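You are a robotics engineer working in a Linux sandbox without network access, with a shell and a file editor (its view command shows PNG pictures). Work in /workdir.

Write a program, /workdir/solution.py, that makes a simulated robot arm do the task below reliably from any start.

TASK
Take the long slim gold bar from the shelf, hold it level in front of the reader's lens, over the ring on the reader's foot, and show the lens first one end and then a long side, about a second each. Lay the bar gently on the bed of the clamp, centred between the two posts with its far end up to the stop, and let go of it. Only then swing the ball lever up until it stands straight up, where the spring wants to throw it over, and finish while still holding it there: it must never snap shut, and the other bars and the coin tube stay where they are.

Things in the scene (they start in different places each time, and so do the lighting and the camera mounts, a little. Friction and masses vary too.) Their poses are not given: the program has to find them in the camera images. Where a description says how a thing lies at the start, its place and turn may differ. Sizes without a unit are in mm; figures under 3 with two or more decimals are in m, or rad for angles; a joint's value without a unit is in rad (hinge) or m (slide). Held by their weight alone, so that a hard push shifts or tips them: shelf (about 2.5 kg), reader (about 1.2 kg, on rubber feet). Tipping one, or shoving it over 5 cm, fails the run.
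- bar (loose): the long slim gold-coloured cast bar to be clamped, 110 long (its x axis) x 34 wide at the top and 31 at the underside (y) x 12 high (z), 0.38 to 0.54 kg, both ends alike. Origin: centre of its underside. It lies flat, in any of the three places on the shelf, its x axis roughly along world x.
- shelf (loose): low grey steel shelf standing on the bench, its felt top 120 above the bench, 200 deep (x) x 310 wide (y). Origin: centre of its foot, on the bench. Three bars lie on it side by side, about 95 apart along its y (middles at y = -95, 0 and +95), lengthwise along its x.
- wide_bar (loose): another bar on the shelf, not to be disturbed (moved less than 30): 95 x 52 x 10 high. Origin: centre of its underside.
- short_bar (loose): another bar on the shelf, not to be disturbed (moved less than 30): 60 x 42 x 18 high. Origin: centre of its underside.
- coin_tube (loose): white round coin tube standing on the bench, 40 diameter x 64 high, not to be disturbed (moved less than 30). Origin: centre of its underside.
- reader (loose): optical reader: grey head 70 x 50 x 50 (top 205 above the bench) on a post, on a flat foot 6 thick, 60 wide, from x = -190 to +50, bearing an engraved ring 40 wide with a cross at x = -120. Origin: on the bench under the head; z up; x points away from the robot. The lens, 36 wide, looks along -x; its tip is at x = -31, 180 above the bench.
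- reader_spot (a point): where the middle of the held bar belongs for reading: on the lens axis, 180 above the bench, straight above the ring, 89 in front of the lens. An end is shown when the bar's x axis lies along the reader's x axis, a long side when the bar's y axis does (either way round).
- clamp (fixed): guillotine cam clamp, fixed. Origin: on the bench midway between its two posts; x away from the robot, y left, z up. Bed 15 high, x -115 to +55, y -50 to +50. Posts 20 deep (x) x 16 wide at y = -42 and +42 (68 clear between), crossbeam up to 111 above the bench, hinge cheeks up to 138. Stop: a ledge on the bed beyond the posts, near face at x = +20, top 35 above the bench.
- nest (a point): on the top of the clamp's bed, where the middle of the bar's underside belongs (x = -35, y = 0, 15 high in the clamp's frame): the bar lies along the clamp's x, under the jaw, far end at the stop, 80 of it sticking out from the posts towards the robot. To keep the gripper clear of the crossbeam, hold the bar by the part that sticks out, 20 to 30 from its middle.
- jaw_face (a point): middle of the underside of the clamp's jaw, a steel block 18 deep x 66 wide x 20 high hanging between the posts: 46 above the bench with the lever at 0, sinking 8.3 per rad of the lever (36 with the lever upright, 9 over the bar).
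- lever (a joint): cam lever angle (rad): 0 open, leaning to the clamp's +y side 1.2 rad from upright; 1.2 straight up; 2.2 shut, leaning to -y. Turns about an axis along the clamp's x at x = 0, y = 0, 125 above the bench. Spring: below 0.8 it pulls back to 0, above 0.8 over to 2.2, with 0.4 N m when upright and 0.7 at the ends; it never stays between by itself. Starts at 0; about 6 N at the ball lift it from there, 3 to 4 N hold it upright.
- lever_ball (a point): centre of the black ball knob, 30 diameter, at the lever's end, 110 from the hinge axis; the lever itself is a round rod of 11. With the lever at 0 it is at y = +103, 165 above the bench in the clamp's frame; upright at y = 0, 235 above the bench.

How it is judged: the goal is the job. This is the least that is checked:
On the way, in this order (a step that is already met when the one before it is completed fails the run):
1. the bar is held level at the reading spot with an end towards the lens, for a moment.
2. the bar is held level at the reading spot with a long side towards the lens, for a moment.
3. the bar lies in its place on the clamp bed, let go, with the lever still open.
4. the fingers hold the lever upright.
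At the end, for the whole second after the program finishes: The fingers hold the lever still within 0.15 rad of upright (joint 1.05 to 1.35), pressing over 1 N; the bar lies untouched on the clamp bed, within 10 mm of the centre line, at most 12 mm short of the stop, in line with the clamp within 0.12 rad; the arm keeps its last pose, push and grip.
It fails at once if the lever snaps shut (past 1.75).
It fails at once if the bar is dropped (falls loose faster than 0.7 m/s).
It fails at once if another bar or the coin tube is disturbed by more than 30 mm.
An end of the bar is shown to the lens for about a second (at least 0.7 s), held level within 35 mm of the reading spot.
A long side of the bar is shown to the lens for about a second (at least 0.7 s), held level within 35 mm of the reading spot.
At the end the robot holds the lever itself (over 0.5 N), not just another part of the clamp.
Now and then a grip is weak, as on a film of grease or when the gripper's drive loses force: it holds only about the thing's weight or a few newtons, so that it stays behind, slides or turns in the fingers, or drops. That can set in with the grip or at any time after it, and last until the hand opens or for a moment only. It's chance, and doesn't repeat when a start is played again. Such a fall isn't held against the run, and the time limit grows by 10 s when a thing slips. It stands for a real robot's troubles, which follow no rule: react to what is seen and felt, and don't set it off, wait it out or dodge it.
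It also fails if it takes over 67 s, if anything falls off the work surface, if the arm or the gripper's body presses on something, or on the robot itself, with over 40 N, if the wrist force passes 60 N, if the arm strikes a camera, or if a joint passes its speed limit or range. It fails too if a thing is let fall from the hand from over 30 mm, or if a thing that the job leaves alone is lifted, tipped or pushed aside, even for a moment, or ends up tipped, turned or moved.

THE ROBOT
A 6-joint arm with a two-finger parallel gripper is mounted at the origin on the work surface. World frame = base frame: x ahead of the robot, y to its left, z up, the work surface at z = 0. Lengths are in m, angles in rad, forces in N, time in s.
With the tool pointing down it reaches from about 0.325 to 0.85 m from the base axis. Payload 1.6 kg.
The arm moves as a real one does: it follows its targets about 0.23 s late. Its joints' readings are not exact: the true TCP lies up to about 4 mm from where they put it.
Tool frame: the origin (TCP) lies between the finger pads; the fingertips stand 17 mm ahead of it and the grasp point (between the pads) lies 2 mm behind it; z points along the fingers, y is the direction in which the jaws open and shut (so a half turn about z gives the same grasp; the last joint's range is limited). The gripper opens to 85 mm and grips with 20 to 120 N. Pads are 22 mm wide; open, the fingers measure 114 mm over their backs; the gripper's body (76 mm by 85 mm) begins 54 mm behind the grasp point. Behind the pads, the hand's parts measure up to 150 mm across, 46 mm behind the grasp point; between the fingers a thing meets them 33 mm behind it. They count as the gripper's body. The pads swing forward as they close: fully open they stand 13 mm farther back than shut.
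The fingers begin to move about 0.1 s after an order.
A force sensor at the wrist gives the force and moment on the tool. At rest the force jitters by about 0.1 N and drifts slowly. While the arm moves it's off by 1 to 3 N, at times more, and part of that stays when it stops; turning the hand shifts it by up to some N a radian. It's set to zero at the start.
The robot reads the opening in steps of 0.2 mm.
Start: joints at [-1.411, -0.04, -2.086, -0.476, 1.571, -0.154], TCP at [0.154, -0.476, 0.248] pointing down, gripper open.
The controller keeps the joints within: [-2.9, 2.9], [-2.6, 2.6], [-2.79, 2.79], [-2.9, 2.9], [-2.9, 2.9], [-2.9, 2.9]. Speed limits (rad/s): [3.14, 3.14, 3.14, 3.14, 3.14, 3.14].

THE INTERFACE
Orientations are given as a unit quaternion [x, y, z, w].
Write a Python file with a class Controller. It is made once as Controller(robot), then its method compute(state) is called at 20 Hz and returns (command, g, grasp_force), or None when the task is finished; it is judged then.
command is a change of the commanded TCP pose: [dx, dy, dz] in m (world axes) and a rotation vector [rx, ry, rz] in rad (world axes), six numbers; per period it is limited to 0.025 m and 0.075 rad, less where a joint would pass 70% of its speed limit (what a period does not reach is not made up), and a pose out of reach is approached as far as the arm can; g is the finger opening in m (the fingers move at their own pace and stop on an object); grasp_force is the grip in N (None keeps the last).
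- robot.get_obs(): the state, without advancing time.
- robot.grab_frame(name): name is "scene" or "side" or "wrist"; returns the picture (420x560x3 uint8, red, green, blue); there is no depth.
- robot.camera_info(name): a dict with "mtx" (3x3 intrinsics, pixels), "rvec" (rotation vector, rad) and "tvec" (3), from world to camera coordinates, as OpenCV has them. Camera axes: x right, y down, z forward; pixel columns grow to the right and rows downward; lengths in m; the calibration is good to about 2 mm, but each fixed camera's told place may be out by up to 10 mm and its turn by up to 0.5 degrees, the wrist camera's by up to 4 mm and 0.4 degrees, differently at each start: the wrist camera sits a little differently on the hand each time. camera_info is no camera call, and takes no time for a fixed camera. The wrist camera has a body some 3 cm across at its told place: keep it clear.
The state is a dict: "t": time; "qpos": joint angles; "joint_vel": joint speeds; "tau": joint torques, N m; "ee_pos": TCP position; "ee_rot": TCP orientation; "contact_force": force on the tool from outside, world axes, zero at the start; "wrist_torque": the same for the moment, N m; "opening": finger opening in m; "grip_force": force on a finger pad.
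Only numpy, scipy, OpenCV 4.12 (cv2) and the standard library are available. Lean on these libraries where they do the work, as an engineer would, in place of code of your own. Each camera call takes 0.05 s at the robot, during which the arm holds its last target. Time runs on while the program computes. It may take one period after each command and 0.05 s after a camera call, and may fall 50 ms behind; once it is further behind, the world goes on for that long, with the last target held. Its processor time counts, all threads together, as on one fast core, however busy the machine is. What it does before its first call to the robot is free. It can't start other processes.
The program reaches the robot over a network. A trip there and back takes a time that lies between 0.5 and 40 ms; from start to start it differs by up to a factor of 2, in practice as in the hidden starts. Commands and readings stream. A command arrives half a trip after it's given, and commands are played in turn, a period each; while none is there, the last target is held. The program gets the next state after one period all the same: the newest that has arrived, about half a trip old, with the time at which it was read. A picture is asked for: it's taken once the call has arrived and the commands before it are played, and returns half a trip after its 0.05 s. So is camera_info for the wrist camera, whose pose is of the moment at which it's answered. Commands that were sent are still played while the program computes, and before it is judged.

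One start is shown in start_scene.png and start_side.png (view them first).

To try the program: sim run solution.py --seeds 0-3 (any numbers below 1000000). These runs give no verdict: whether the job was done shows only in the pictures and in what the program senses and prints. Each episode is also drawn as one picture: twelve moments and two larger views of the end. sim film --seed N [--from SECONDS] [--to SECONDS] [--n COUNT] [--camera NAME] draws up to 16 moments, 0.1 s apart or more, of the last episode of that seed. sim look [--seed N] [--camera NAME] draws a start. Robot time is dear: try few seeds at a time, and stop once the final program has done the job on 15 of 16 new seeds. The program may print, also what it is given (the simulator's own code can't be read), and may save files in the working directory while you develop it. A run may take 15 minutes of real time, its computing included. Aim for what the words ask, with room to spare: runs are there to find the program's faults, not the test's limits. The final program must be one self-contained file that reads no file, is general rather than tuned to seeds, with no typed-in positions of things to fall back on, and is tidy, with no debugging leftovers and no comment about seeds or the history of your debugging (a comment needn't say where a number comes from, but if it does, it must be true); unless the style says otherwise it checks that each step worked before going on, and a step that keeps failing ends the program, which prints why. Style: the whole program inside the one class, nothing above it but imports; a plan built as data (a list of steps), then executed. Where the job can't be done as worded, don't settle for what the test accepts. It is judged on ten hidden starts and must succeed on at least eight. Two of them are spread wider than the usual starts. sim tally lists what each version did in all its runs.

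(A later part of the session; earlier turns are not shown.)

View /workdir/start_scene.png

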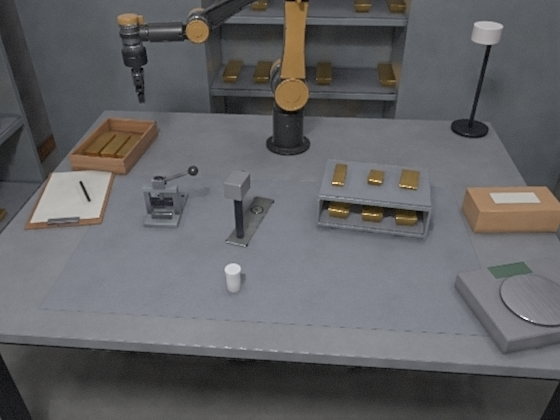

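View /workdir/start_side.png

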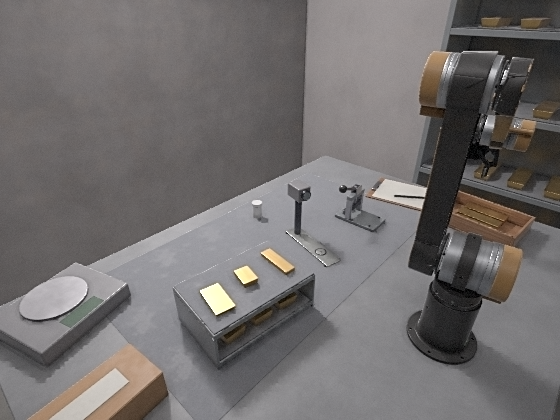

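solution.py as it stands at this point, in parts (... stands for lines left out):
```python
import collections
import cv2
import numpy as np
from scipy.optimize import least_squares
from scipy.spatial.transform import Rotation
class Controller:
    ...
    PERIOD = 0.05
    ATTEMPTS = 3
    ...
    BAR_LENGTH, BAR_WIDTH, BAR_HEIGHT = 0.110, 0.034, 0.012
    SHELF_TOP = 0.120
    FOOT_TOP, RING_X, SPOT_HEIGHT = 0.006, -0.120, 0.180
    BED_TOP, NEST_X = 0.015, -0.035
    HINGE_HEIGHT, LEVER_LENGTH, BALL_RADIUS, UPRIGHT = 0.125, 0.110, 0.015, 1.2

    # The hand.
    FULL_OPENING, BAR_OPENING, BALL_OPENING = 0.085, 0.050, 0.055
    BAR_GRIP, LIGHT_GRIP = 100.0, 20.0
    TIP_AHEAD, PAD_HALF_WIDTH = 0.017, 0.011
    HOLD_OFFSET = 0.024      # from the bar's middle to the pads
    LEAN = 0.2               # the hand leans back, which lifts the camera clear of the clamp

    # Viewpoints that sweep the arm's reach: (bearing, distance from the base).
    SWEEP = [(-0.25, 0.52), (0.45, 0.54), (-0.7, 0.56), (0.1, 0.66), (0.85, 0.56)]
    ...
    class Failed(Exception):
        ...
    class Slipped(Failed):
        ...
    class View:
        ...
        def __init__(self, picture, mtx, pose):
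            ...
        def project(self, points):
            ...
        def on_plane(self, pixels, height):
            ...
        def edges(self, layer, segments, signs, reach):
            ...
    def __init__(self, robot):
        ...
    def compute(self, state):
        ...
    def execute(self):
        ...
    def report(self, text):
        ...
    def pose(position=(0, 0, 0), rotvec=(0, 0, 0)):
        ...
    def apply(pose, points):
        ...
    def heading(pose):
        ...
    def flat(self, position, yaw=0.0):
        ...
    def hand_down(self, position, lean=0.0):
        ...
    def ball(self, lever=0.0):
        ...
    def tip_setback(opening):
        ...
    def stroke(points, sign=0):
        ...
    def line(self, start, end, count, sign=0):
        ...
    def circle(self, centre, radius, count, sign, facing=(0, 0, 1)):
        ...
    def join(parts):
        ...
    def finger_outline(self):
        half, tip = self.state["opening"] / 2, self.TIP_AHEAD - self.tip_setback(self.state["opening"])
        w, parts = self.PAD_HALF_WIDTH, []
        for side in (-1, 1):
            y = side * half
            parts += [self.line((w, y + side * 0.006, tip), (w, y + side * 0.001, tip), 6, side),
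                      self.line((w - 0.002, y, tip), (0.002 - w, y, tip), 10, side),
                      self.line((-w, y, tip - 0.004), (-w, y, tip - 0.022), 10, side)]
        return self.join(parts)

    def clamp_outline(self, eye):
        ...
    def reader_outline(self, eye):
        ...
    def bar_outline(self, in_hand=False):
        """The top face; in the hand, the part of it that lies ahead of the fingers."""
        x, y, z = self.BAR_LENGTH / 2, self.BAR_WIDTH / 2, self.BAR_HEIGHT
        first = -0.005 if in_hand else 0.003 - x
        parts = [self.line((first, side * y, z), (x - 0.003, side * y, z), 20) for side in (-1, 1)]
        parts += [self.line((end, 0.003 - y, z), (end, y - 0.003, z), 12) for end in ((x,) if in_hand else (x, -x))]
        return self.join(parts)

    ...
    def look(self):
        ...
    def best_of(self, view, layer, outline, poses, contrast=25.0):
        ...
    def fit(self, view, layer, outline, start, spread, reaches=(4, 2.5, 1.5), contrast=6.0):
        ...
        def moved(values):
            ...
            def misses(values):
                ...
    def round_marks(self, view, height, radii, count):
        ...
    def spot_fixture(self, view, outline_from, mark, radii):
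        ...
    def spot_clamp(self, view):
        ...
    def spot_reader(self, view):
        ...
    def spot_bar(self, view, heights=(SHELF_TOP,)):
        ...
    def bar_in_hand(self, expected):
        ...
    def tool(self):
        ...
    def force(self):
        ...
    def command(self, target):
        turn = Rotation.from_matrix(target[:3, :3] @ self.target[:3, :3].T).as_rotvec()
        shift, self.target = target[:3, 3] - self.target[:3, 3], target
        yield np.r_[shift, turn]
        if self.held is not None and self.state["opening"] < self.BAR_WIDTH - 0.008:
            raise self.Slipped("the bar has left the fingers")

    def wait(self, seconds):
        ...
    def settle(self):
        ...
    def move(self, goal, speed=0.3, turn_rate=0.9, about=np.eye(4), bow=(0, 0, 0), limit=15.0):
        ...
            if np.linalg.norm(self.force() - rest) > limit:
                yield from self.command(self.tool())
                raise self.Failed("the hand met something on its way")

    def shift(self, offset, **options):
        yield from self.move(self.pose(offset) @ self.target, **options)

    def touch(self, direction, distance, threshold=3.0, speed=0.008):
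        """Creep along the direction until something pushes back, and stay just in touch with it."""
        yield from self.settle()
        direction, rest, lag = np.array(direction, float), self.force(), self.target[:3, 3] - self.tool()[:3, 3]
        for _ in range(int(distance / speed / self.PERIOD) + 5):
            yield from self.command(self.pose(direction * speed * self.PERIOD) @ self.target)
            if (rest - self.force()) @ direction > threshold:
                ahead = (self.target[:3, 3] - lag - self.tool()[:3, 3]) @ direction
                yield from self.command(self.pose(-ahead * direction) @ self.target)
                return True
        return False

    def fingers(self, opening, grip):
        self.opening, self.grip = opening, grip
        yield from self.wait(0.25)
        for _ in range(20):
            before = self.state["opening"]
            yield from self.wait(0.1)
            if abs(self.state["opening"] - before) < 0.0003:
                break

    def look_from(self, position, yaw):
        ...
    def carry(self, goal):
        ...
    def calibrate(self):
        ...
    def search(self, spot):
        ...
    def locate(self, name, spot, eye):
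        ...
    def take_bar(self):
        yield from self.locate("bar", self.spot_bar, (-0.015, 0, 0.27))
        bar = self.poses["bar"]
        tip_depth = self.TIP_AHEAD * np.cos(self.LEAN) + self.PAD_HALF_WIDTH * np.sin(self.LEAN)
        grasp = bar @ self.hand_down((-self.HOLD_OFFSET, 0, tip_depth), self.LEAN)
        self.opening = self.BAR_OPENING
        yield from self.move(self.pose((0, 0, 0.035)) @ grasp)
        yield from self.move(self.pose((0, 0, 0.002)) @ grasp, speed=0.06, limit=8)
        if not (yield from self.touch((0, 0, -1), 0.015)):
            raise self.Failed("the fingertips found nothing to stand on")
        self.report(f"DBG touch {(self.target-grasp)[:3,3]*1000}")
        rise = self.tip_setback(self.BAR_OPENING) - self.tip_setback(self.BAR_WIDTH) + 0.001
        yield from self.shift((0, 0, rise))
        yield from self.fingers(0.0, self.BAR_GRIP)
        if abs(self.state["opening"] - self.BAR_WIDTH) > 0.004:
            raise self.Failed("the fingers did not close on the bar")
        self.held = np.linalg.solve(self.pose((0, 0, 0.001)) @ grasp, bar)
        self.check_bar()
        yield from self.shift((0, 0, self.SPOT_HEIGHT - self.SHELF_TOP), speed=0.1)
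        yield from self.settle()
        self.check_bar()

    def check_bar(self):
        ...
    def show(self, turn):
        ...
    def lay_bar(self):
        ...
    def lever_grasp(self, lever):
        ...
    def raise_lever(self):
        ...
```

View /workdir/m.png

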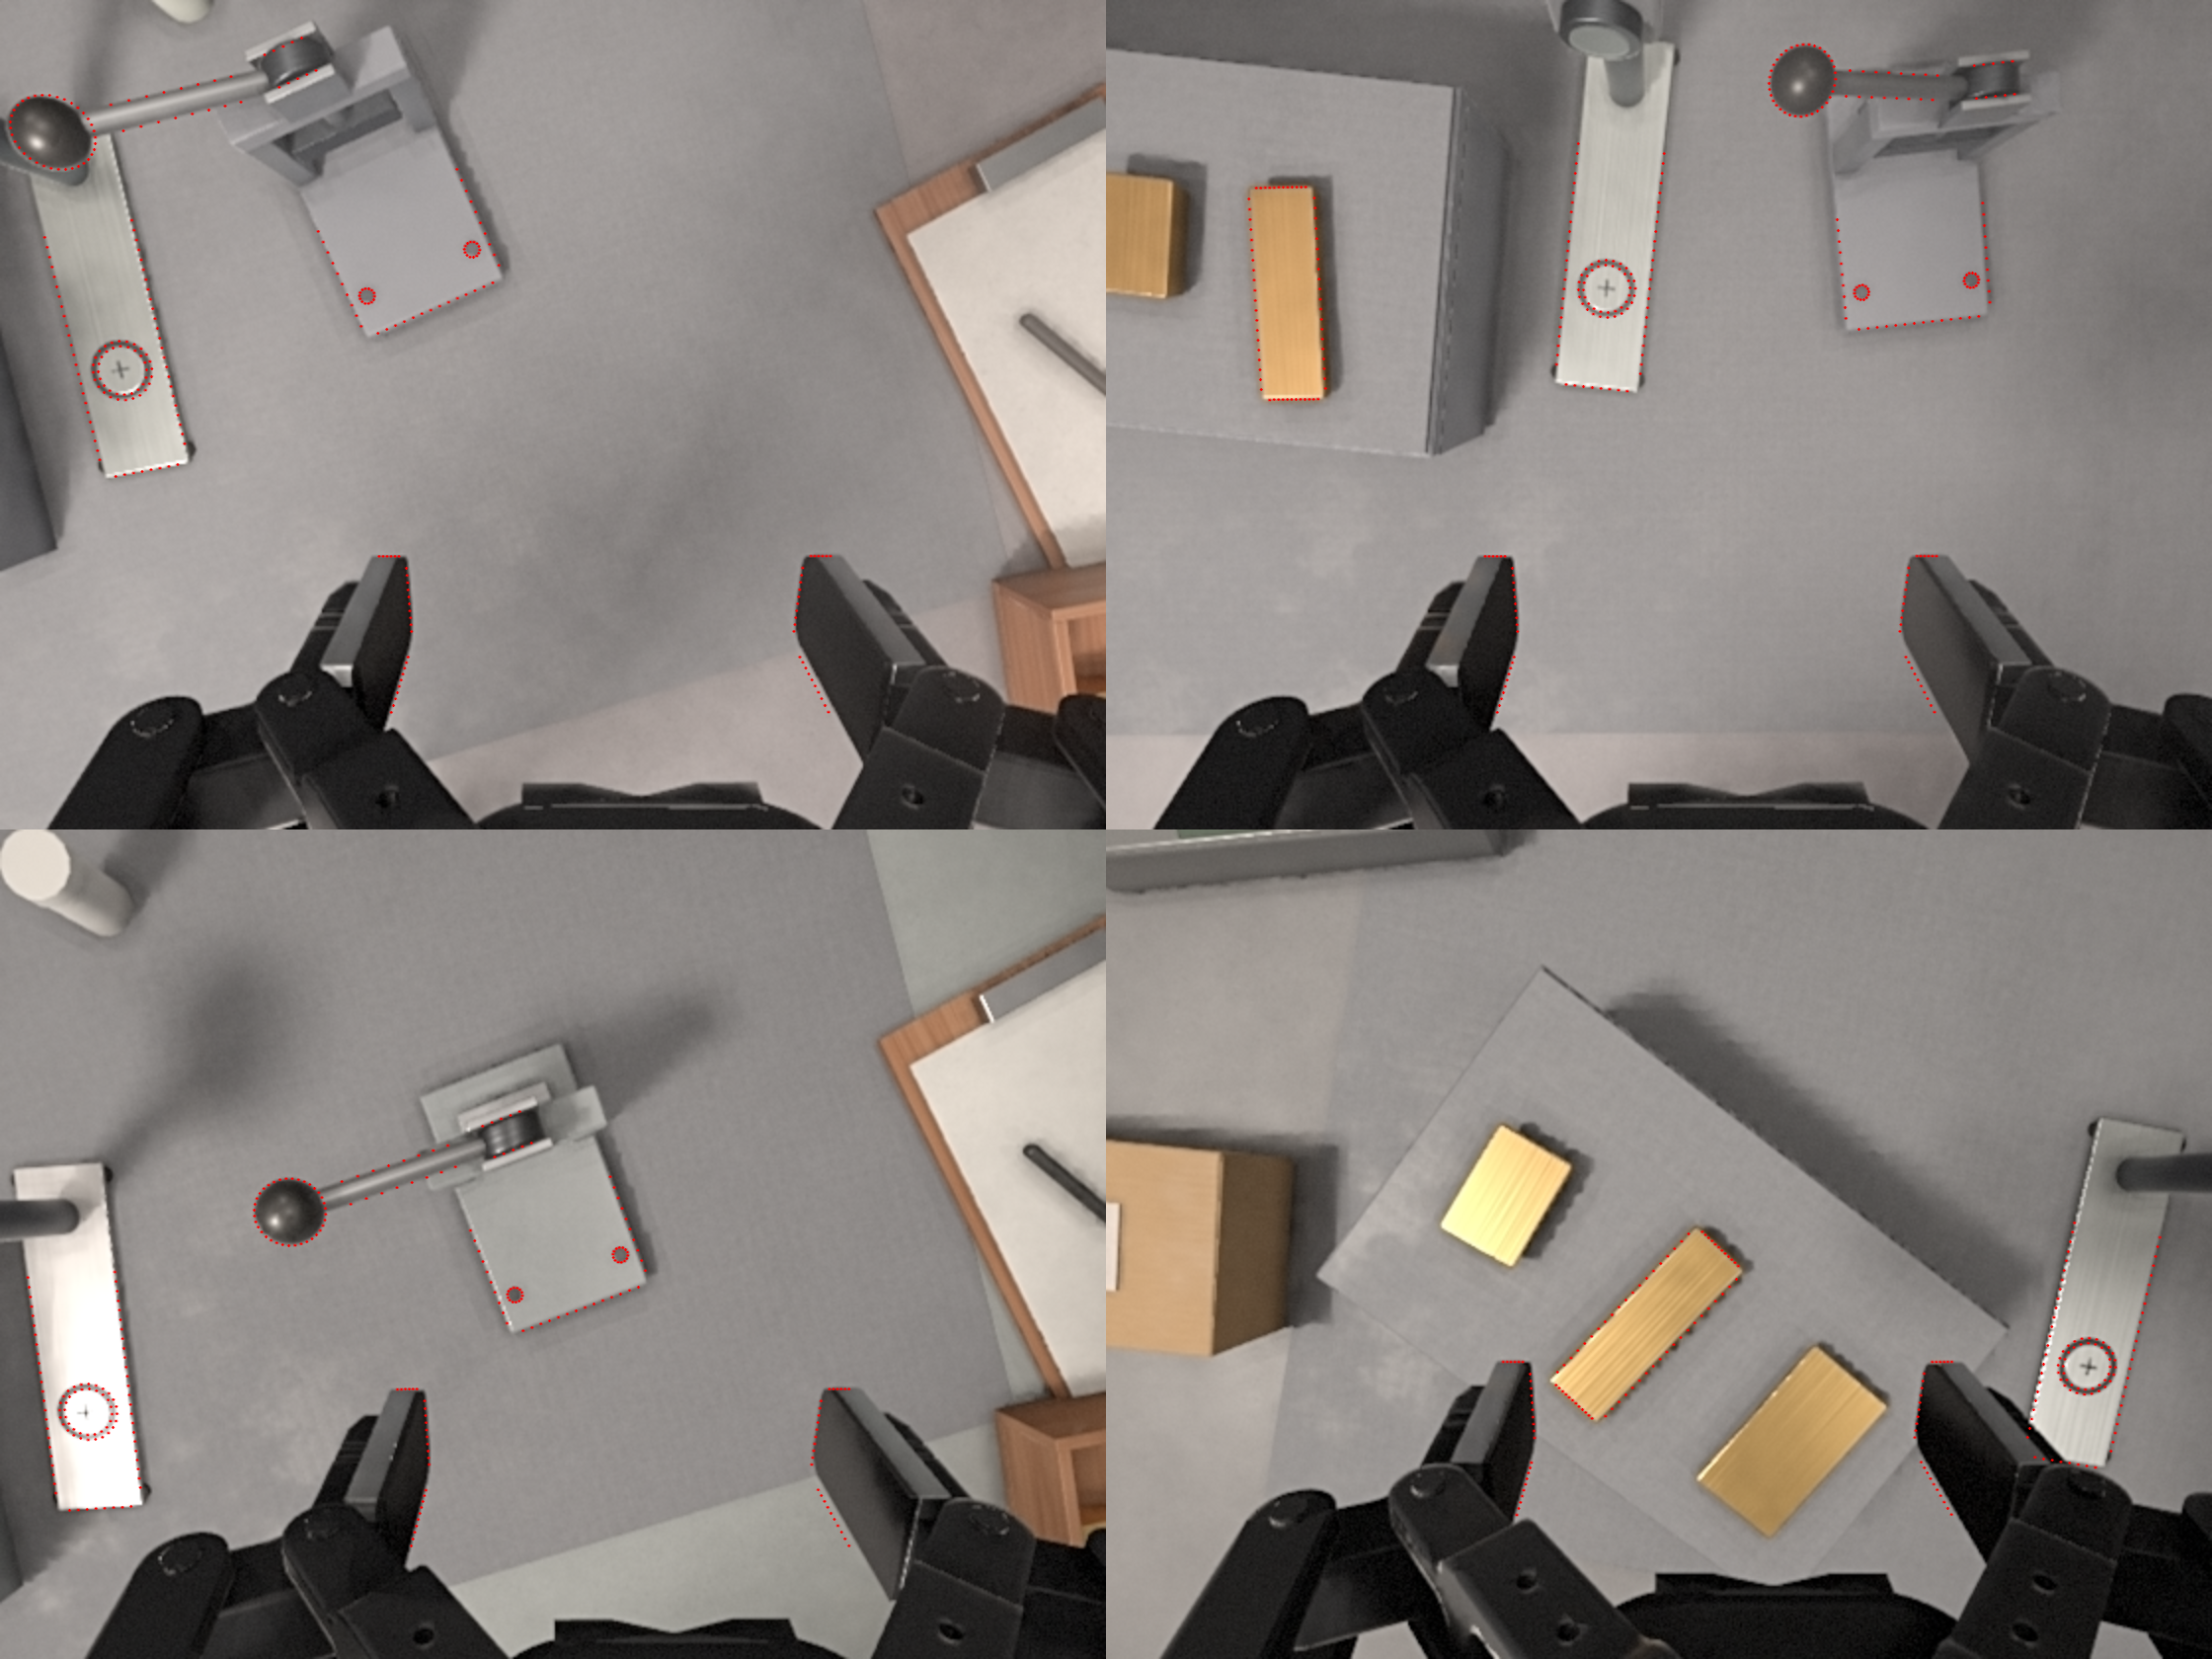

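```bash
cd /workdir; cat > t2.py <<'E'
import cv2,numpy as np,pickle,glob,time
from solution import Controller as C
np.set_printoptions(precision=2,suppress=True,linewidth=150)
class Rb:
    def __init__(s,fr): s.fr=fr; s.i=2
    def grab_frame(s,n): return s.fr[s.i][1]
    def camera_info(s,n): return s.fr[s.i][2]
    def get_obs(s): return s.fr[s.i][3]
D=[pickle.load(open(f,'rb')) for f in sorted(glob.glob('d/p_*'))]
for w in (.009,.0095,.010,.0105):
  print(w)
  for log,fr in D:
    r=Rb(fr); c=C(r); c.PAD_HALF_WIDTH=w; c.state=r.get_obs(); c.target=c.tool();list(c.calibrate())
for log,fr in D:
    r=Rb(fr); c=C(r); c.PAD_HALF_WIDTH=.0095; c.state=r.get_obs(); c.target=c.tool();list(c.calibrate())
    r.i=5;v=c.look();p,s=c.spot_bar(v); o=c.bar_outline()
    m,n,st=v.edges(v.gold,c.apply(p,o[0]),o[1],3); f=m+n*(st.argmax(1)*.5-3)[:,None]
    P=c.apply(np.linalg.inv(p),v.on_plane(f,.132))*1000
    print('w',P[20:40,1].mean()-P[:20,1].mean(),'l',P[40:52,0].mean()-P[52:,0].mean())
    r.i=6;v=c.look(); print(c.state['opening']); t=c.tool(); q,s=c.fit(v,v.grey,c.finger_outline(),t,(.005,.005,.005,0,0,0),(6,3,2)); print(np.linalg.solve(t,q)[:3,3]*1000,s)
E
OMP_NUM_THREADS=1 python3 t2.py
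```

```text
0.009
  0.2 s  DBG cal [-1.57 -1.78 -0.29] 0.9038461538461539
  0.2 s  DBG cal [ 0.29  1.   -1.22] 0.7115384615384616
  0.2 s  DBG cal [-3.14  1.42  0.41] 0.7884615384615384
  0.2 s  DBG cal [-2.26  2.1  -0.87] 0.9038461538461539
  0.2 s  DBG cal [0.51 1.04 3.67] 0.8461538461538461
  0.2 s  DBG cal [2.88 1.92 1.9 ] 0.7307692307692307
0.0095
  0.2 s  DBG cal [-1.67 -1.78 -0.62] 1.0
  0.2 s  DBG cal [ 0.2   0.97 -1.58] 1.0
  0.2 s  DBG cal [-3.19  1.39  0.08] 0.9230769230769231
  0.2 s  DBG cal [-2.22  2.13 -1.15] 1.0
  0.2 s  DBG cal [0.44 1.03 3.34] 1.0
  0.2 s  DBG cal [2.45 1.78 1.86] 0.9230769230769231
0.01
  0.2 s  DBG cal [-1.64 -1.78 -1.12] 1.0
  0.2 s  DBG cal [ 0.24  0.98 -2.01] 1.0
  0.2 s  DBG cal [-2.91  1.37 -0.11] 0.9230769230769231
  0.2 s  DBG cal [-2.18  2.13 -1.65] 0.9615384615384616
  0.2 s  DBG cal [0.49 1.03 2.82] 0.9615384615384616
  0.2 s  DBG cal [2.51 1.75 1.41] 1.0
0.0105
  0.2 s  DBG cal [-1.86 -1.86 -1.44] 0.7884615384615384
  0.2 s  DBG cal [-0.13  0.84 -2.15] 0.8076923076923077
  0.2 s  DBG cal [-2.89  1.37 -0.48] 0.8461538461538461
  0.2 s  DBG cal [-2.58  1.99 -1.68] 0.7692307692307693
  0.2 s  DBG cal [0.28 0.97 2.47] 0.7692307692307693
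  0.2 s  DBG cal [2.54 1.75 1.  ] 0.9230769230769231
  0.2 s  DBG cal [-1.67 -1.78 -0.62] 1.0
w 32.2227558697098 l 108.25753108273088
0.030071999999999998
[ 0.56 -0.1  -0.38] 1.0
  0.2 s  DBG cal [ 0.2   0.97 -1.58] 1.0
w 32.55666643532377 l 108.67420420824602
0.030071999999999998
[ 0.45 -0.08 -0.52] 1.0
  0.2 s  DBG cal [-3.19  1.39  0.08] 0.9230769230769231
w 33.12929112436264 l 108.64553022625904
0.030071999999999998
[ 0.47 -0.05 -0.02] 1.0
  0.2 s  DBG cal [-2.22  2.13 -1.15] 1.0
w 32.56440138659985 l 108.88601851522421
0.030071999999999998
[-0.23  0.1   0.75] 0.9230769230769231
  0.2 s  DBG cal [0.44 1.03 3.34] 1.0
w 32.2458691162628 l 108.89684302478932
0.030071999999999998
[ 0.56 -0.17 -0.53] 1.0
  0.2 s  DBG cal [2.45 1.78 1.86] 0.9230769230769231
w 32.21334656393477 l 108.42749064359683
0.030071999999999998
[ 0.23 -0.01  0.3 ] 1.0
```

```bash
cd /workdir; python3 - <<'E'
s=open('solution.py').read()
s=s.replace("w, parts = self.PAD_HALF_WIDTH, []","w, parts = self.PAD_HALF_WIDTH - 0.0013, []   # the pads' edges are rounded off")
s=s.replace("x, y, z = self.BAR_LENGTH / 2, self.BAR_WIDTH / 2, self.BAR_HEIGHT","bevel = 0.0007\n        x, y, z = self.BAR_LENGTH / 2 - bevel, self.BAR_WIDTH / 2 - bevel, self.BAR_HEIGHT")
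open('solution.py','w').write(s)
E
cat > go.sh <<'E'
#!/bin/bash
cd /workdir; cat solution.py wrap.py $2 > dev.py; sim run dev.py --seeds $1
E
chmod +x go.sh; ./go.sh 0-1
```

```text
seed 0: ran (12.76 s, 0.54 s of it while the program computed)
  peaks (forces smoothed over 0.04 s; joint_speed as a share of its limit): {'wrist_N': 9.44, 'joint_speed': 0.42}
  printed:
      0.1 s  DBG cal [-2.20318479  2.12990937 -1.3013619 ] 1.0
      0.3 s  done: calibrate the wrist camera
      4.3 s  DBG clamp [ 0.53596642 -0.26965359  0.        ] 0.061 0.90 [-0.42595939 -2.60515947  0.        ]
      4.3 s  done: find the clamp
      6.4 s  DBG reader [0.56940779 0.04470996 0.        ] -0.233 1.00 [0.56664615 0.4099702  0.        ]
      6.4 s  done: find the reader
      8.2 s  DBG bar [0.46514479 0.30214306 0.1206141 ] -0.237 1.00 [-0.35506686 -0.88716002 -2.5147352 ]
     10.8 s  DBG touch [ 0.          0.         -2.99612207]
     11.4 s  could not take the bar: the fingers did not close on the bar
    /workdir/d/r_213532_886_611.pkl
seed 1: ran (12.59 s, 0.58 s of it while the program computed)
  peaks (forces smoothed over 0.04 s; joint_speed as a share of its limit): {'wrist_N': 10.75, 'joint_speed': 0.27}
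  printed:
      0.1 s  DBG cal [-1.71015223 -1.78138169 -0.73623109] 1.0
      0.3 s  done: calibrate the wrist camera
      4.5 s  DBG clamp [ 0.67205966 -0.20857248  0.        ] 0.115 0.94 [-0.45059554 -0.6571649   0.        ]
      4.5 s  done: find the clamp
      6.5 s  DBG reader [ 0.70075838 -0.01691903  0.        ] -0.107 0.93 [0.11761844 0.79148416 0.        ]
      6.5 s  done: find the reader
      8.0 s  DBG bar [0.56578859 0.15233169 0.1206159 ] 0.018 1.00 [-0.13304541  0.44299999 -2.37138422]
     10.6 s  DBG touch [ 0.          0.         -2.91325353]
     11.3 s  could not take the bar: the fingers did not close on the bar
    /workdir/d/r_213530_885_840.pkl
seed 0 drawn, picture: /workdir/pics/film_9_0.png
seed 1 drawn, picture: /workdir/pics/film_9_1.png
2 run
```

```bash
cd /workdir; cat > lg.py <<'E'
import sys,pickle,numpy as np
np.set_printoptions(precision=1,suppress=True,linewidth=170)
d=pickle.load(open(sys.argv[1],'rb'));a,b=map(float,sys.argv[2:4]);k=int(sys.argv[4]) if len(sys.argv)>4 else 1
for st,T,o,g in d['log'][::k]:
    if a<=st['t']<=b: print(f"{st['t']:.2f}",T[:3,3]*1000,(st['ee_pos']-T[:3,3])*1000,'F',st['contact_force'],'M',np.round(st['wrist_torque']*100),f"o {o*1000:.0f} {st['opening']*1000:.1f} g {st['grip_force']:.1f} jv {np.abs(st['joint_vel']).max():.3f}")
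E
python3 lg.py d/r_213532_886_611.pkl 9.3 12
```

```text
9.30 [441.8 307.8 142. ] [ 0.7 -0.  19.2] F [-0.9 -0.5 -0.4] M [ 3. 16.  0.] o 50 50.1 g 0.0 jv 0.254
9.35 [441.8 307.8 141.5] [ 0.6 -0.1 15.8] F [-0.6 -0.3 -0.3] M [ 4. 17.  0.] o 50 50.1 g 0.0 jv 0.248
9.40 [441.8 307.8 141.5] [ 0.4 -0.2 12. ] F [-1.4 -0.3  0.2] M [ 3. 18.  0.] o 50 50.1 g 0.0 jv 0.227
9.45 [441.8 307.8 141.5] [ 0.3 -0.3  8.8] F [-0.9 -0.2 -0. ] M [ 3. 17.  0.] o 50 50.1 g 0.0 jv 0.190
9.50 [441.8 307.8 141.5] [ 0.2 -0.4  6.2] F [-1.1 -0.2 -0.3] M [ 3. 17. -0.] o 50 50.1 g 0.0 jv 0.152
9.55 [441.8 307.8 141.5] [ 0.1 -0.4  4.3] F [-0.7 -0.3 -0.5] M [ 3. 17.  1.] o 50 50.1 g 0.0 jv 0.107
9.60 [441.8 307.8 141.5] [ 0.1 -0.4  3.1] F [-0.6 -0.5  0.2] M [ 3. 18.  0.] o 50 50.1 g 0.0 jv 0.075
9.65 [441.8 307.8 141.5] [ 0.1 -0.4  2.2] F [-0.7 -0.6 -0.1] M [ 4. 17.  0.] o 50 50.1 g 0.0 jv 0.052
9.70 [441.8 307.8 141.5] [ 0.1 -0.4  1.7] F [-0.9 -0.4 -0.1] M [ 2. 17. -0.] o 50 50.1 g 0.0 jv 0.034
9.75 [441.8 307.8 141.5] [ 0.1 -0.4  1.4] F [-0.9 -0.5 -0.1] M [ 3. 17.  0.] o 50 50.1 g 0.0 jv 0.022
9.80 [441.8 307.8 141.5] [ 0.  -0.4  1.1] F [-0.9 -0.3 -0.1] M [ 3. 17.  1.] o 50 50.1 g 0.0 jv 0.014
9.85 [441.8 307.8 141.1] [ 0.  -0.4  1.3] F [-0.8 -0.4  0.1] M [ 3. 17. -0.] o 50 50.1 g 0.0 jv 0.010
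9.90 [441.8 307.8 140.7] [ 0.  -0.4  1.6] F [-1.  -0.3 -0.1] M [ 3. 17. -0.] o 50 50.1 g 0.0 jv 0.006
9.95 [441.8 307.8 140.3] [ 0.  -0.4  1.9] F [-0.9 -0.4  0.1] M [ 3. 16. -0.] o 50 50.1 g 0.0 jv 0.008
10.00 [441.8 307.8 139.9] [ 0.  -0.4  2.2] F [-0.9 -0.4  0. ] M [ 3. 17.  0.] o 50 50.1 g 0.0 jv 0.011
10.05 [441.8 307.8 139.5] [ 0.  -0.5  2.4] F [-1.  -0.3 -0. ] M [ 4. 17.  0.] o 50 50.1 g 0.0 jv 0.015
10.10 [441.8 307.8 139.1] [ 0.  -0.5  2.5] F [-0.8 -0.3  0.1] M [ 3. 17.  0.] o 50 50.1 g 0.0 jv 0.021
10.15 [441.8 307.8 138.7] [-0.  -0.5  2.6] F [-0.8 -0.1 -0.1] M [ 3. 16.  0.] o 50 50.1 g 0.0 jv 0.021
10.20 [441.8 307.8 138.3] [-0.  -0.5  2.6] F [-0.9 -0.2 -0.1] M [ 3. 17.  0.] o 50 50.1 g 0.0 jv 0.024
10.25 [441.8 307.8 137.9] [-0.  -0.5  2.7] F [-1.1 -0.3  0.1] M [ 3. 17.  0.] o 50 50.1 g 0.0 jv 0.027
10.30 [441.8 307.8 137.5] [-0.  -0.5  2.7] F [-0.8 -0.5  0.1] M [ 3. 16. -0.] o 50 50.1 g 0.0 jv 0.025
10.35 [441.8 307.8 137.1] [-0.  -0.5  2.7] F [-0.8 -0.5 -0.1] M [ 3. 16.  0.] o 50 50.1 g 0.0 jv 0.029
10.40 [441.8 307.8 136.7] [-0.1 -0.5  2.7] F [-1.  -0.2  0. ] M [ 3. 17.  1.] o 50 50.1 g 0.0 jv 0.027
10.45 [441.8 307.8 136.3] [-0.  -0.5  2.7] F [-0.9 -0.1 -0.1] M [ 4. 17.  1.] o 50 50.1 g 0.0 jv 0.028
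10.50 [441.8 307.8 135.9] [-0.  -0.5  2.7] F [-0.8 -0.2  0.1] M [ 4. 17.  1.] o 50 50.1 g 0.0 jv 0.029
10.55 [441.8 307.8 135.5] [-0.  -0.5  2.7] F [-0.8 -0.2  0. ] M [ 4. 17.  1.] o 50 50.1 g 0.0 jv 0.027
10.60 [441.8 307.8 135.1] [-0.  -0.5  2.8] F [-0.9 -0.3  0.7] M [ 4. 16. -0.] o 50 50.1 g 0.3 jv 0.033
10.65 [441.8 307.8 134.7] [ 0.1 -0.4  3. ] F [-1.4 -0.7  2. ] M [-0. 23.  0.] o 50 50.1 g 0.9 jv 0.032
10.70 [441.8 307.8 136.5] [ 0.2 -0.4  0.9] F [-2.1 -1.3  3.8] M [-11.  32.  -2.] o 50 50.1 g 1.8 jv 0.049
10.75 [441.8 307.8 136.8] [ 0.3 -0.3  0.4] F [-4.  -2.3  6.2] M [-29.  53.  -7.] o 50 50.1 g 3.0 jv 0.033
10.80 [441.8 307.8 137.6] [ 0.3 -0.3 -0.5] F [-4.9 -2.7  7.5] M [-36.  66.  -9.] o 50 50.1 g 3.8 jv 0.024
10.85 [441.8 307.8 138.6] [ 0.3 -0.3 -1.4] F [-3.8 -2.2  6.3] M [-26.  48.  -6.] o 50 50.1 g 3.2 jv 0.033
10.90 [441.8 307.8 139.3] [ 0.2 -0.2 -2.2] F [-2.8 -2.6  6.2] M [-38.  30.  -9.] o 50 50.1 g 3.0 jv 0.003
10.95 [441.8 307.8 139.7] [ 0.2 -0.2 -2.5] F [-3.1 -1.9  6.4] M [-23.  37.  -5.] o 50 50.1 g 3.2 jv 0.014
11.00 [441.8 307.8 139.7] [ 0.1 -0.3 -2.4] F [-1.1 -0.7  4.5] M [-1.  5. -1.] o 0 50.1 g 2.4 jv 0.049
11.05 [441.8 307.8 139.7] [-0.1 -0.4 -2.3] F [0.5 0.1 3.1] M [ 11. -17.   0.] o 0 50.1 g 1.6 jv 0.055
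11.10 [441.8 307.8 139.7] [-0.2 -0.6 -2.2] F [0.7 0.2 1.9] M [ 21. -16.   1.] o 0 50.1 g 0.9 jv 0.056
11.15 [441.8 307.8 139.7] [-0.6 -0.3 -1.7] F [-1.2 -0.3  5.2] M [ 4. -5.  0.] o 0 45.4 g 2.6 jv 0.070
11.20 [441.8 307.8 139.7] [-0.9  0.6 -0.8] F [-2.8  1.8  6.3] M [18. 23.  4.] o 0 38.0 g 2.9 jv 0.166
11.25 [441.8 307.8 139.7] [-0.7  0.6 -0. ] F [-2.9 -0.7 10.3] M [-19.  32.  -4.] o 0 30.9 g 56.1 jv 0.079
11.30 [441.8 307.8 139.7] [-0.5  0.5  0.3] F [-0.3  0.1  6.2] M [ 10. -16.   4.] o 0 29.6 g 105.0 jv 0.023
11.35 [441.8 307.8 139.7] [-0.5  0.5  0.3] F [0.3 0.7 5.3] M [ 18. -24.   5.] o 0 29.6 g 104.9 jv 0.008
11.40 [441.8 307.8 139.7] [-0.5  0.4  0.3] F [0.6 0.7 5. ] M [ 21. -31.   6.] o 0 29.6 g 104.8 jv 0.003
11.45 [441.8 307.8 139.7] [-0.5  0.4  0.3] F [0.7 0.9 4.7] M [ 23. -32.   6.] o 0 29.6 g 104.8 jv 0.003
```

```bash
cd /workdir; python3 lg.py d/r_213530_885_840.pkl 10.3 12; sim film --seed 0 --from 11.5 --to 12.5 --n 2 --camera wrist
```

View /workdir/pics/film_9_0.png

```text
10.33 [541.8 151.9 135.9] [-0.1 -0.5  2.7] F [0.3 0.7 0.2] M [ 0. 14.  1.] o 50 50.1 g 0.0 jv 0.027
10.38 [541.8 151.9 135.5] [-0.  -0.5  2.7] F [0.3 0.7 0.3] M [ 1. 14.  1.] o 50 50.1 g 0.0 jv 0.026
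10.43 [541.8 151.9 135.1] [-0.  -0.5  2.8] F [-0.   0.7  1.4] M [ 2. 15.  2.] o 50 50.1 g 0.5 jv 0.032
10.48 [541.8 151.9 134.7] [ 0.1 -0.5  3. ] F [-0.7  0.5  2.8] M [ 3. 27.  2.] o 50 50.1 g 1.2 jv 0.032
10.53 [541.8 151.9 136.5] [ 0.2 -0.5  1. ] F [-2.1  0.1  4.5] M [-3. 45.  3.] o 50 50.1 g 2.2 jv 0.031
10.58 [541.8 151.9 136.9] [ 0.3 -0.4  0.5] F [-4.  -0.2  7.2] M [-10.  73.   2.] o 50 50.1 g 3.5 jv 0.031
10.63 [541.8 151.9 137.7] [ 0.4 -0.4 -0.4] F [-5.  -0.5  8.4] M [-12.  89.   2.] o 50 50.1 g 4.2 jv 0.016
10.68 [541.8 151.9 138.6] [ 0.3 -0.4 -1.4] F [-4.5 -0.5  8. ] M [-11.  79.   1.] o 50 50.1 g 3.9 jv 0.026
10.73 [541.8 151.9 139.4] [ 0.3 -0.4 -2.2] F [-3.9 -0.4  7.9] M [-9. 68.  1.] o 50 50.1 g 3.8 jv 0.023
10.78 [541.8 151.9 139.7] [ 0.3 -0.3 -2.5] F [-3.4 -0.3  7.6] M [-12.  59.   0.] o 50 50.1 g 3.8 jv 0.015
10.83 [541.8 151.9 139.7] [ 0.2 -0.4 -2.4] F [-0.9  0.4  5.6] M [ 0. 17.  0.] o 0 50.1 g 2.7 jv 0.039
10.88 [541.8 151.9 139.7] [-0.  -0.5 -2.3] F [1.  0.6 3.5] M [  3. -11.   1.] o 0 50.1 g 1.7 jv 0.050
10.93 [541.8 151.9 139.7] [-0.2 -0.5 -2.2] F [2.3 0.3 2.2] M [  6. -25.  -2.] o 0 50.1 g 1.0 jv 0.050
10.98 [541.8 151.9 139.7] [-0.5  0.2 -1.6] F [0.4 1.  6. ] M [ 3. -5.  2.] o 0 45.4 g 2.6 jv 0.039
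11.03 [541.8 151.9 139.7] [-0.6  1.1 -0.7] F [-1.4  3.3  7.6] M [17. 15.  3.] o 0 38.0 g 3.5 jv 0.075
11.08 [541.8 151.9 139.7] [-0.2  0.1  0.1] F [-4.6  0.1 13.4] M [-7. 55.  1.] o 0 30.9 g 55.7 jv 0.078
11.13 [541.8 151.9 139.7] [ 0.  -0.   0.4] F [1.3 1.7 6.4] M [ 18. -26.   7.] o 0 29.7 g 104.4 jv 0.014
11.18 [541.8 151.9 139.7] [ 0.  -0.1  0.4] F [2.3 1.3 5.5] M [  8. -43.   6.] o 0 29.7 g 104.4 jv 0.006
11.23 [541.8 151.9 139.7] [ 0.  -0.1  0.4] F [2.4 1.3 5.3] M [ 10. -45.   6.] o 0 29.7 g 104.3 jv 0.004
11.28 [541.8 151.9 139.7] [-0.  -0.1  0.4] F [2.7 1.3 5.1] M [ 10. -48.   6.] o 0 29.7 g 104.3 jv 0.003
picture: /workdir/pics/part_0_0.png
```

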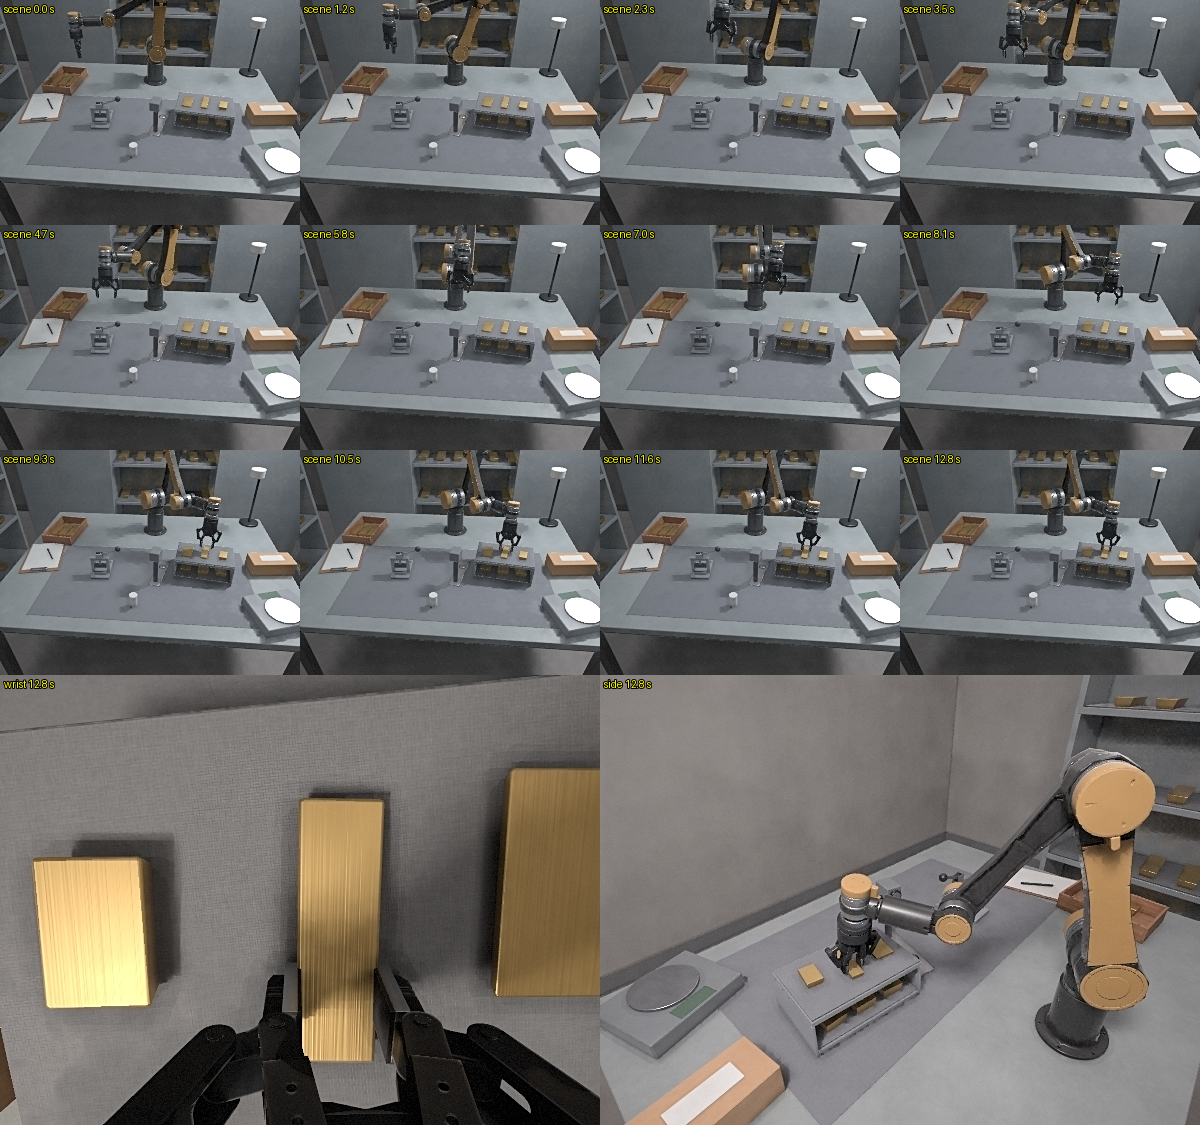

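```bash
cd /workdir; python3 - <<'E'
s=open('solution.py').read()
a=s.index("    def touch(");b=s.index("    def fingers(")
s=s[:a]+'''    def touch(self, direction, distance, threshold=2.5, speed=0.008):
        """Creep along the direction until something pushes back, then return to where it began to."""
        yield from self.settle()
        direction, rest = np.array(direction, float), self.force()
        free = self.state["ee_pos"]
        for _ in range(int(distance / speed / self.PERIOD) + 5):
            yield from self.command(self.pose(direction * speed * self.PERIOD) @ self.target)
            push = (rest - self.force()) @ direction
            if push < 1.0:
                free = self.state["ee_pos"]
            elif push > threshold:
                yield from self.command(self.pose((free - self.target[:3, 3]) @ direction * direction) @ self.target)
                return True
        return False

'''+s[b:]
s=s.replace("100.0, 20.0","80.0, 20.0")
s=s.replace('''        yield from self.shift((0, 0, rise))
''','''        yield from self.shift((0, 0, rise))
        yield from self.wait(0.3)
''')
s=s.replace('''if abs(self.state["opening"] - self.BAR_WIDTH) > 0.004:''','''if not -0.008 < self.state["opening"] - self.BAR_WIDTH < 0.003:''')
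s=s.replace("self.BAR_WIDTH - 0.008:","self.BAR_WIDTH - 0.010:")
s=s.replace("self.move(self.pose((0, 0, 0.002)) @ grasp","self.move(self.pose((0, 0, 0.001)) @ grasp")
open('solution.py','w').write(s)
E
./go.sh 0-1
```

```text
seed 0: stopped at 34.65 s: the force at the wrist passed 60 N (34.65 s, 0.84 s of it while the program computed)
  peaks (forces smoothed over 0.04 s; joint_speed as a share of its limit): {'wrist_N': 60.73, 'joint_speed': 0.68}
  printed:
      0.1 s  DBG cal [-2.20318479  2.12990937 -1.3013619 ] 1.0
      0.2 s  done: calibrate the wrist camera
      4.4 s  DBG clamp [ 0.53594019 -0.26970209  0.        ] 0.061 0.93 [-0.4769944  -2.69917381  0.        ]
      4.4 s  done: find the clamp
      6.5 s  DBG reader [0.56939464 0.04478955 0.        ] -0.233 1.00 [0.58012787 0.50147878 0.        ]
      6.5 s  done: find the reader
      8.4 s  DBG bar [0.46525093 0.30217375 0.12028085] -0.237 1.00 [-0.17138728 -0.67340338 -3.23138418]
     10.8 s  DBG touch [ 0.          0.         -1.09949487]
     11.9 s  DBG hand [ 0.2 -0.2 -1.8] [ 0.     0.054 -0.005] 1.00 o 0.0301 g 81 F [-1.8 -1.   1.6]
     13.0 s  DBG hand [-0.3  0.3  0.2] [ 0.     0.095 -0.012] 1.00 o 0.0301 g 80 F [-0.8 -0.3 -5. ]
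     13.0 s  done: take the bar
     14.8 s  DBG hand [0.3 0.3 0.7] [ 0.     0.183 -0.022] 0.90 o 0.0301 g 80 F [-0.9 -0.2 -5. ]
     15.7 s  DBG hand [0.3 0.3 0.6] [-0.     0.177 -0.02 ] 0.92 o 0.0301 g 80 F [-0.8 -0.1 -5. ]
     15.7 s  done: show an end
     18.1 s  DBG hand [-0.4  0.4  0.4] [ 0.     0.048 -0.008] 0.96 o 0.0301 g 80 F [ 0.4 -0.  -4.9]
     19.0 s  DBG hand [-0.4  0.4  0.4] [ 0.     0.051 -0.008] 0.96 o 0.0301 g 80 F [ 0.3 -0.2 -5. ]
     19.0 s  done: show a long side
     22.6 s  DBG hand [ 2.5 -1.3 -9.5] [ 0.    -0.144  0.03 ] 0.83 o 0.0301 g 80 F [-1.1 -0.5 -4.9]
     24.9 s  DBG stop [-3.56125683e+01  3.87859613e-13  2.10000000e+01]
     26.3 s  DBG bed [-3.71125683e+01  3.87859613e-13  1.83605779e+01]
     26.4 s  DBG hand [-34.    0.1   0.6] [0.02  1.449 0.023] 0.56 o 0.0301 g 81 F [-2.1  0.2  1.8]
     27.9 s  done: lay the bar in the clamp
     33.0 s  DBG ball 0.028728 [-27.89793207   9.15529268  23.96996136]
seed 1: stopped at 33.56 s: the force at the wrist passed 60 N (33.56 s, 0.61 s of it while the program computed)
  peaks (forces smoothed over 0.04 s; joint_speed as a share of its limit): {'wrist_N': 61.27, 'joint_speed': 0.57}
  printed:
      0.1 s  DBG cal [-1.71015223 -1.78138169 -0.73623109] 1.0
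      0.2 s  done: calibrate the wrist camera
      4.5 s  DBG clamp [ 0.67199522 -0.20862473  0.        ] 0.115 0.92 [-0.47811606 -0.7361368   0.        ]
      4.5 s  done: find the clamp
      6.4 s  DBG reader [ 0.70079934 -0.01692166  0.        ] -0.107 0.95 [0.20294816 0.79258413 0.        ]
      6.4 s  done: find the reader
      8.0 s  DBG bar [0.56583161 0.1523097  0.12043905] 0.018 1.00 [-0.09742888  0.35204515 -2.42207097]
     10.4 s  DBG touch [ 0.          0.         -1.37490973]
     11.5 s  DBG hand [ 0.4  0.1 -0.8] [-0.     0.017 -0.008] 1.00 o 0.0301 g 81 F [-0.2  0.5  1.2]
     12.6 s  DBG hand [-0.1  0.2  0.9] [-0.     0.042 -0.003] 1.00 o 0.0301 g 80 F [ 0.1  0.9 -4.9]
     12.6 s  done: take the bar
     14.0 s  DBG hand [0.6 0.2 1.2] [-0.     0.016 -0.003] 0.98 o 0.0301 g 80 F [ 0.3  0.9 -5.2]
     15.0 s  DBG hand [0.6 0.2 1.1] [-0.     0.013 -0.003] 0.98 o 0.0301 g 80 F [ 0.2  1.  -5.2]
     15.0 s  done: show an end
     17.3 s  DBG hand [0.6 0.1 0.9] [-0.     0.013 -0.001] 0.92 o 0.0301 g 80 F [-0.3  0.1 -5.2]
     18.2 s  DBG hand [0.6 0.1 0.9] [-0.     0.017 -0.001] 0.94 o 0.0301 g 80 F [-0.3  0.1 -5.1]
     18.2 s  done: show a long side
     21.7 s  DBG hand [ 0.2 -0.1 -1.9] [-0.     0.037 -0.002] 1.00 o 0.0301 g 80 F [ 0.   0.8 -4.9]
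     23.9 s  DBG stop [-3.61562625e+01 -5.51426094e-14  2.10000000e+01]
     25.3 s  DBG bed [-3.76562625e+01 -5.51426094e-14  1.80202061e+01]
     25.4 s  DBG hand [-38.    1.   23.1] [-0.013  1.086 -0.016] 0.35 o 0.0301 g 81 F [-0.8  1.3  1. ]
     26.9 s  done: lay the bar in the clamp
     31.9 s  DBG ball 0.028895999999999998 [-31.59952638   6.89482394  22.66857476]
seed 0 drawn, picture: /workdir/pics/film_11_0.png
seed 1 drawn, picture: /workdir/pics/film_11_1.png
2 run
```

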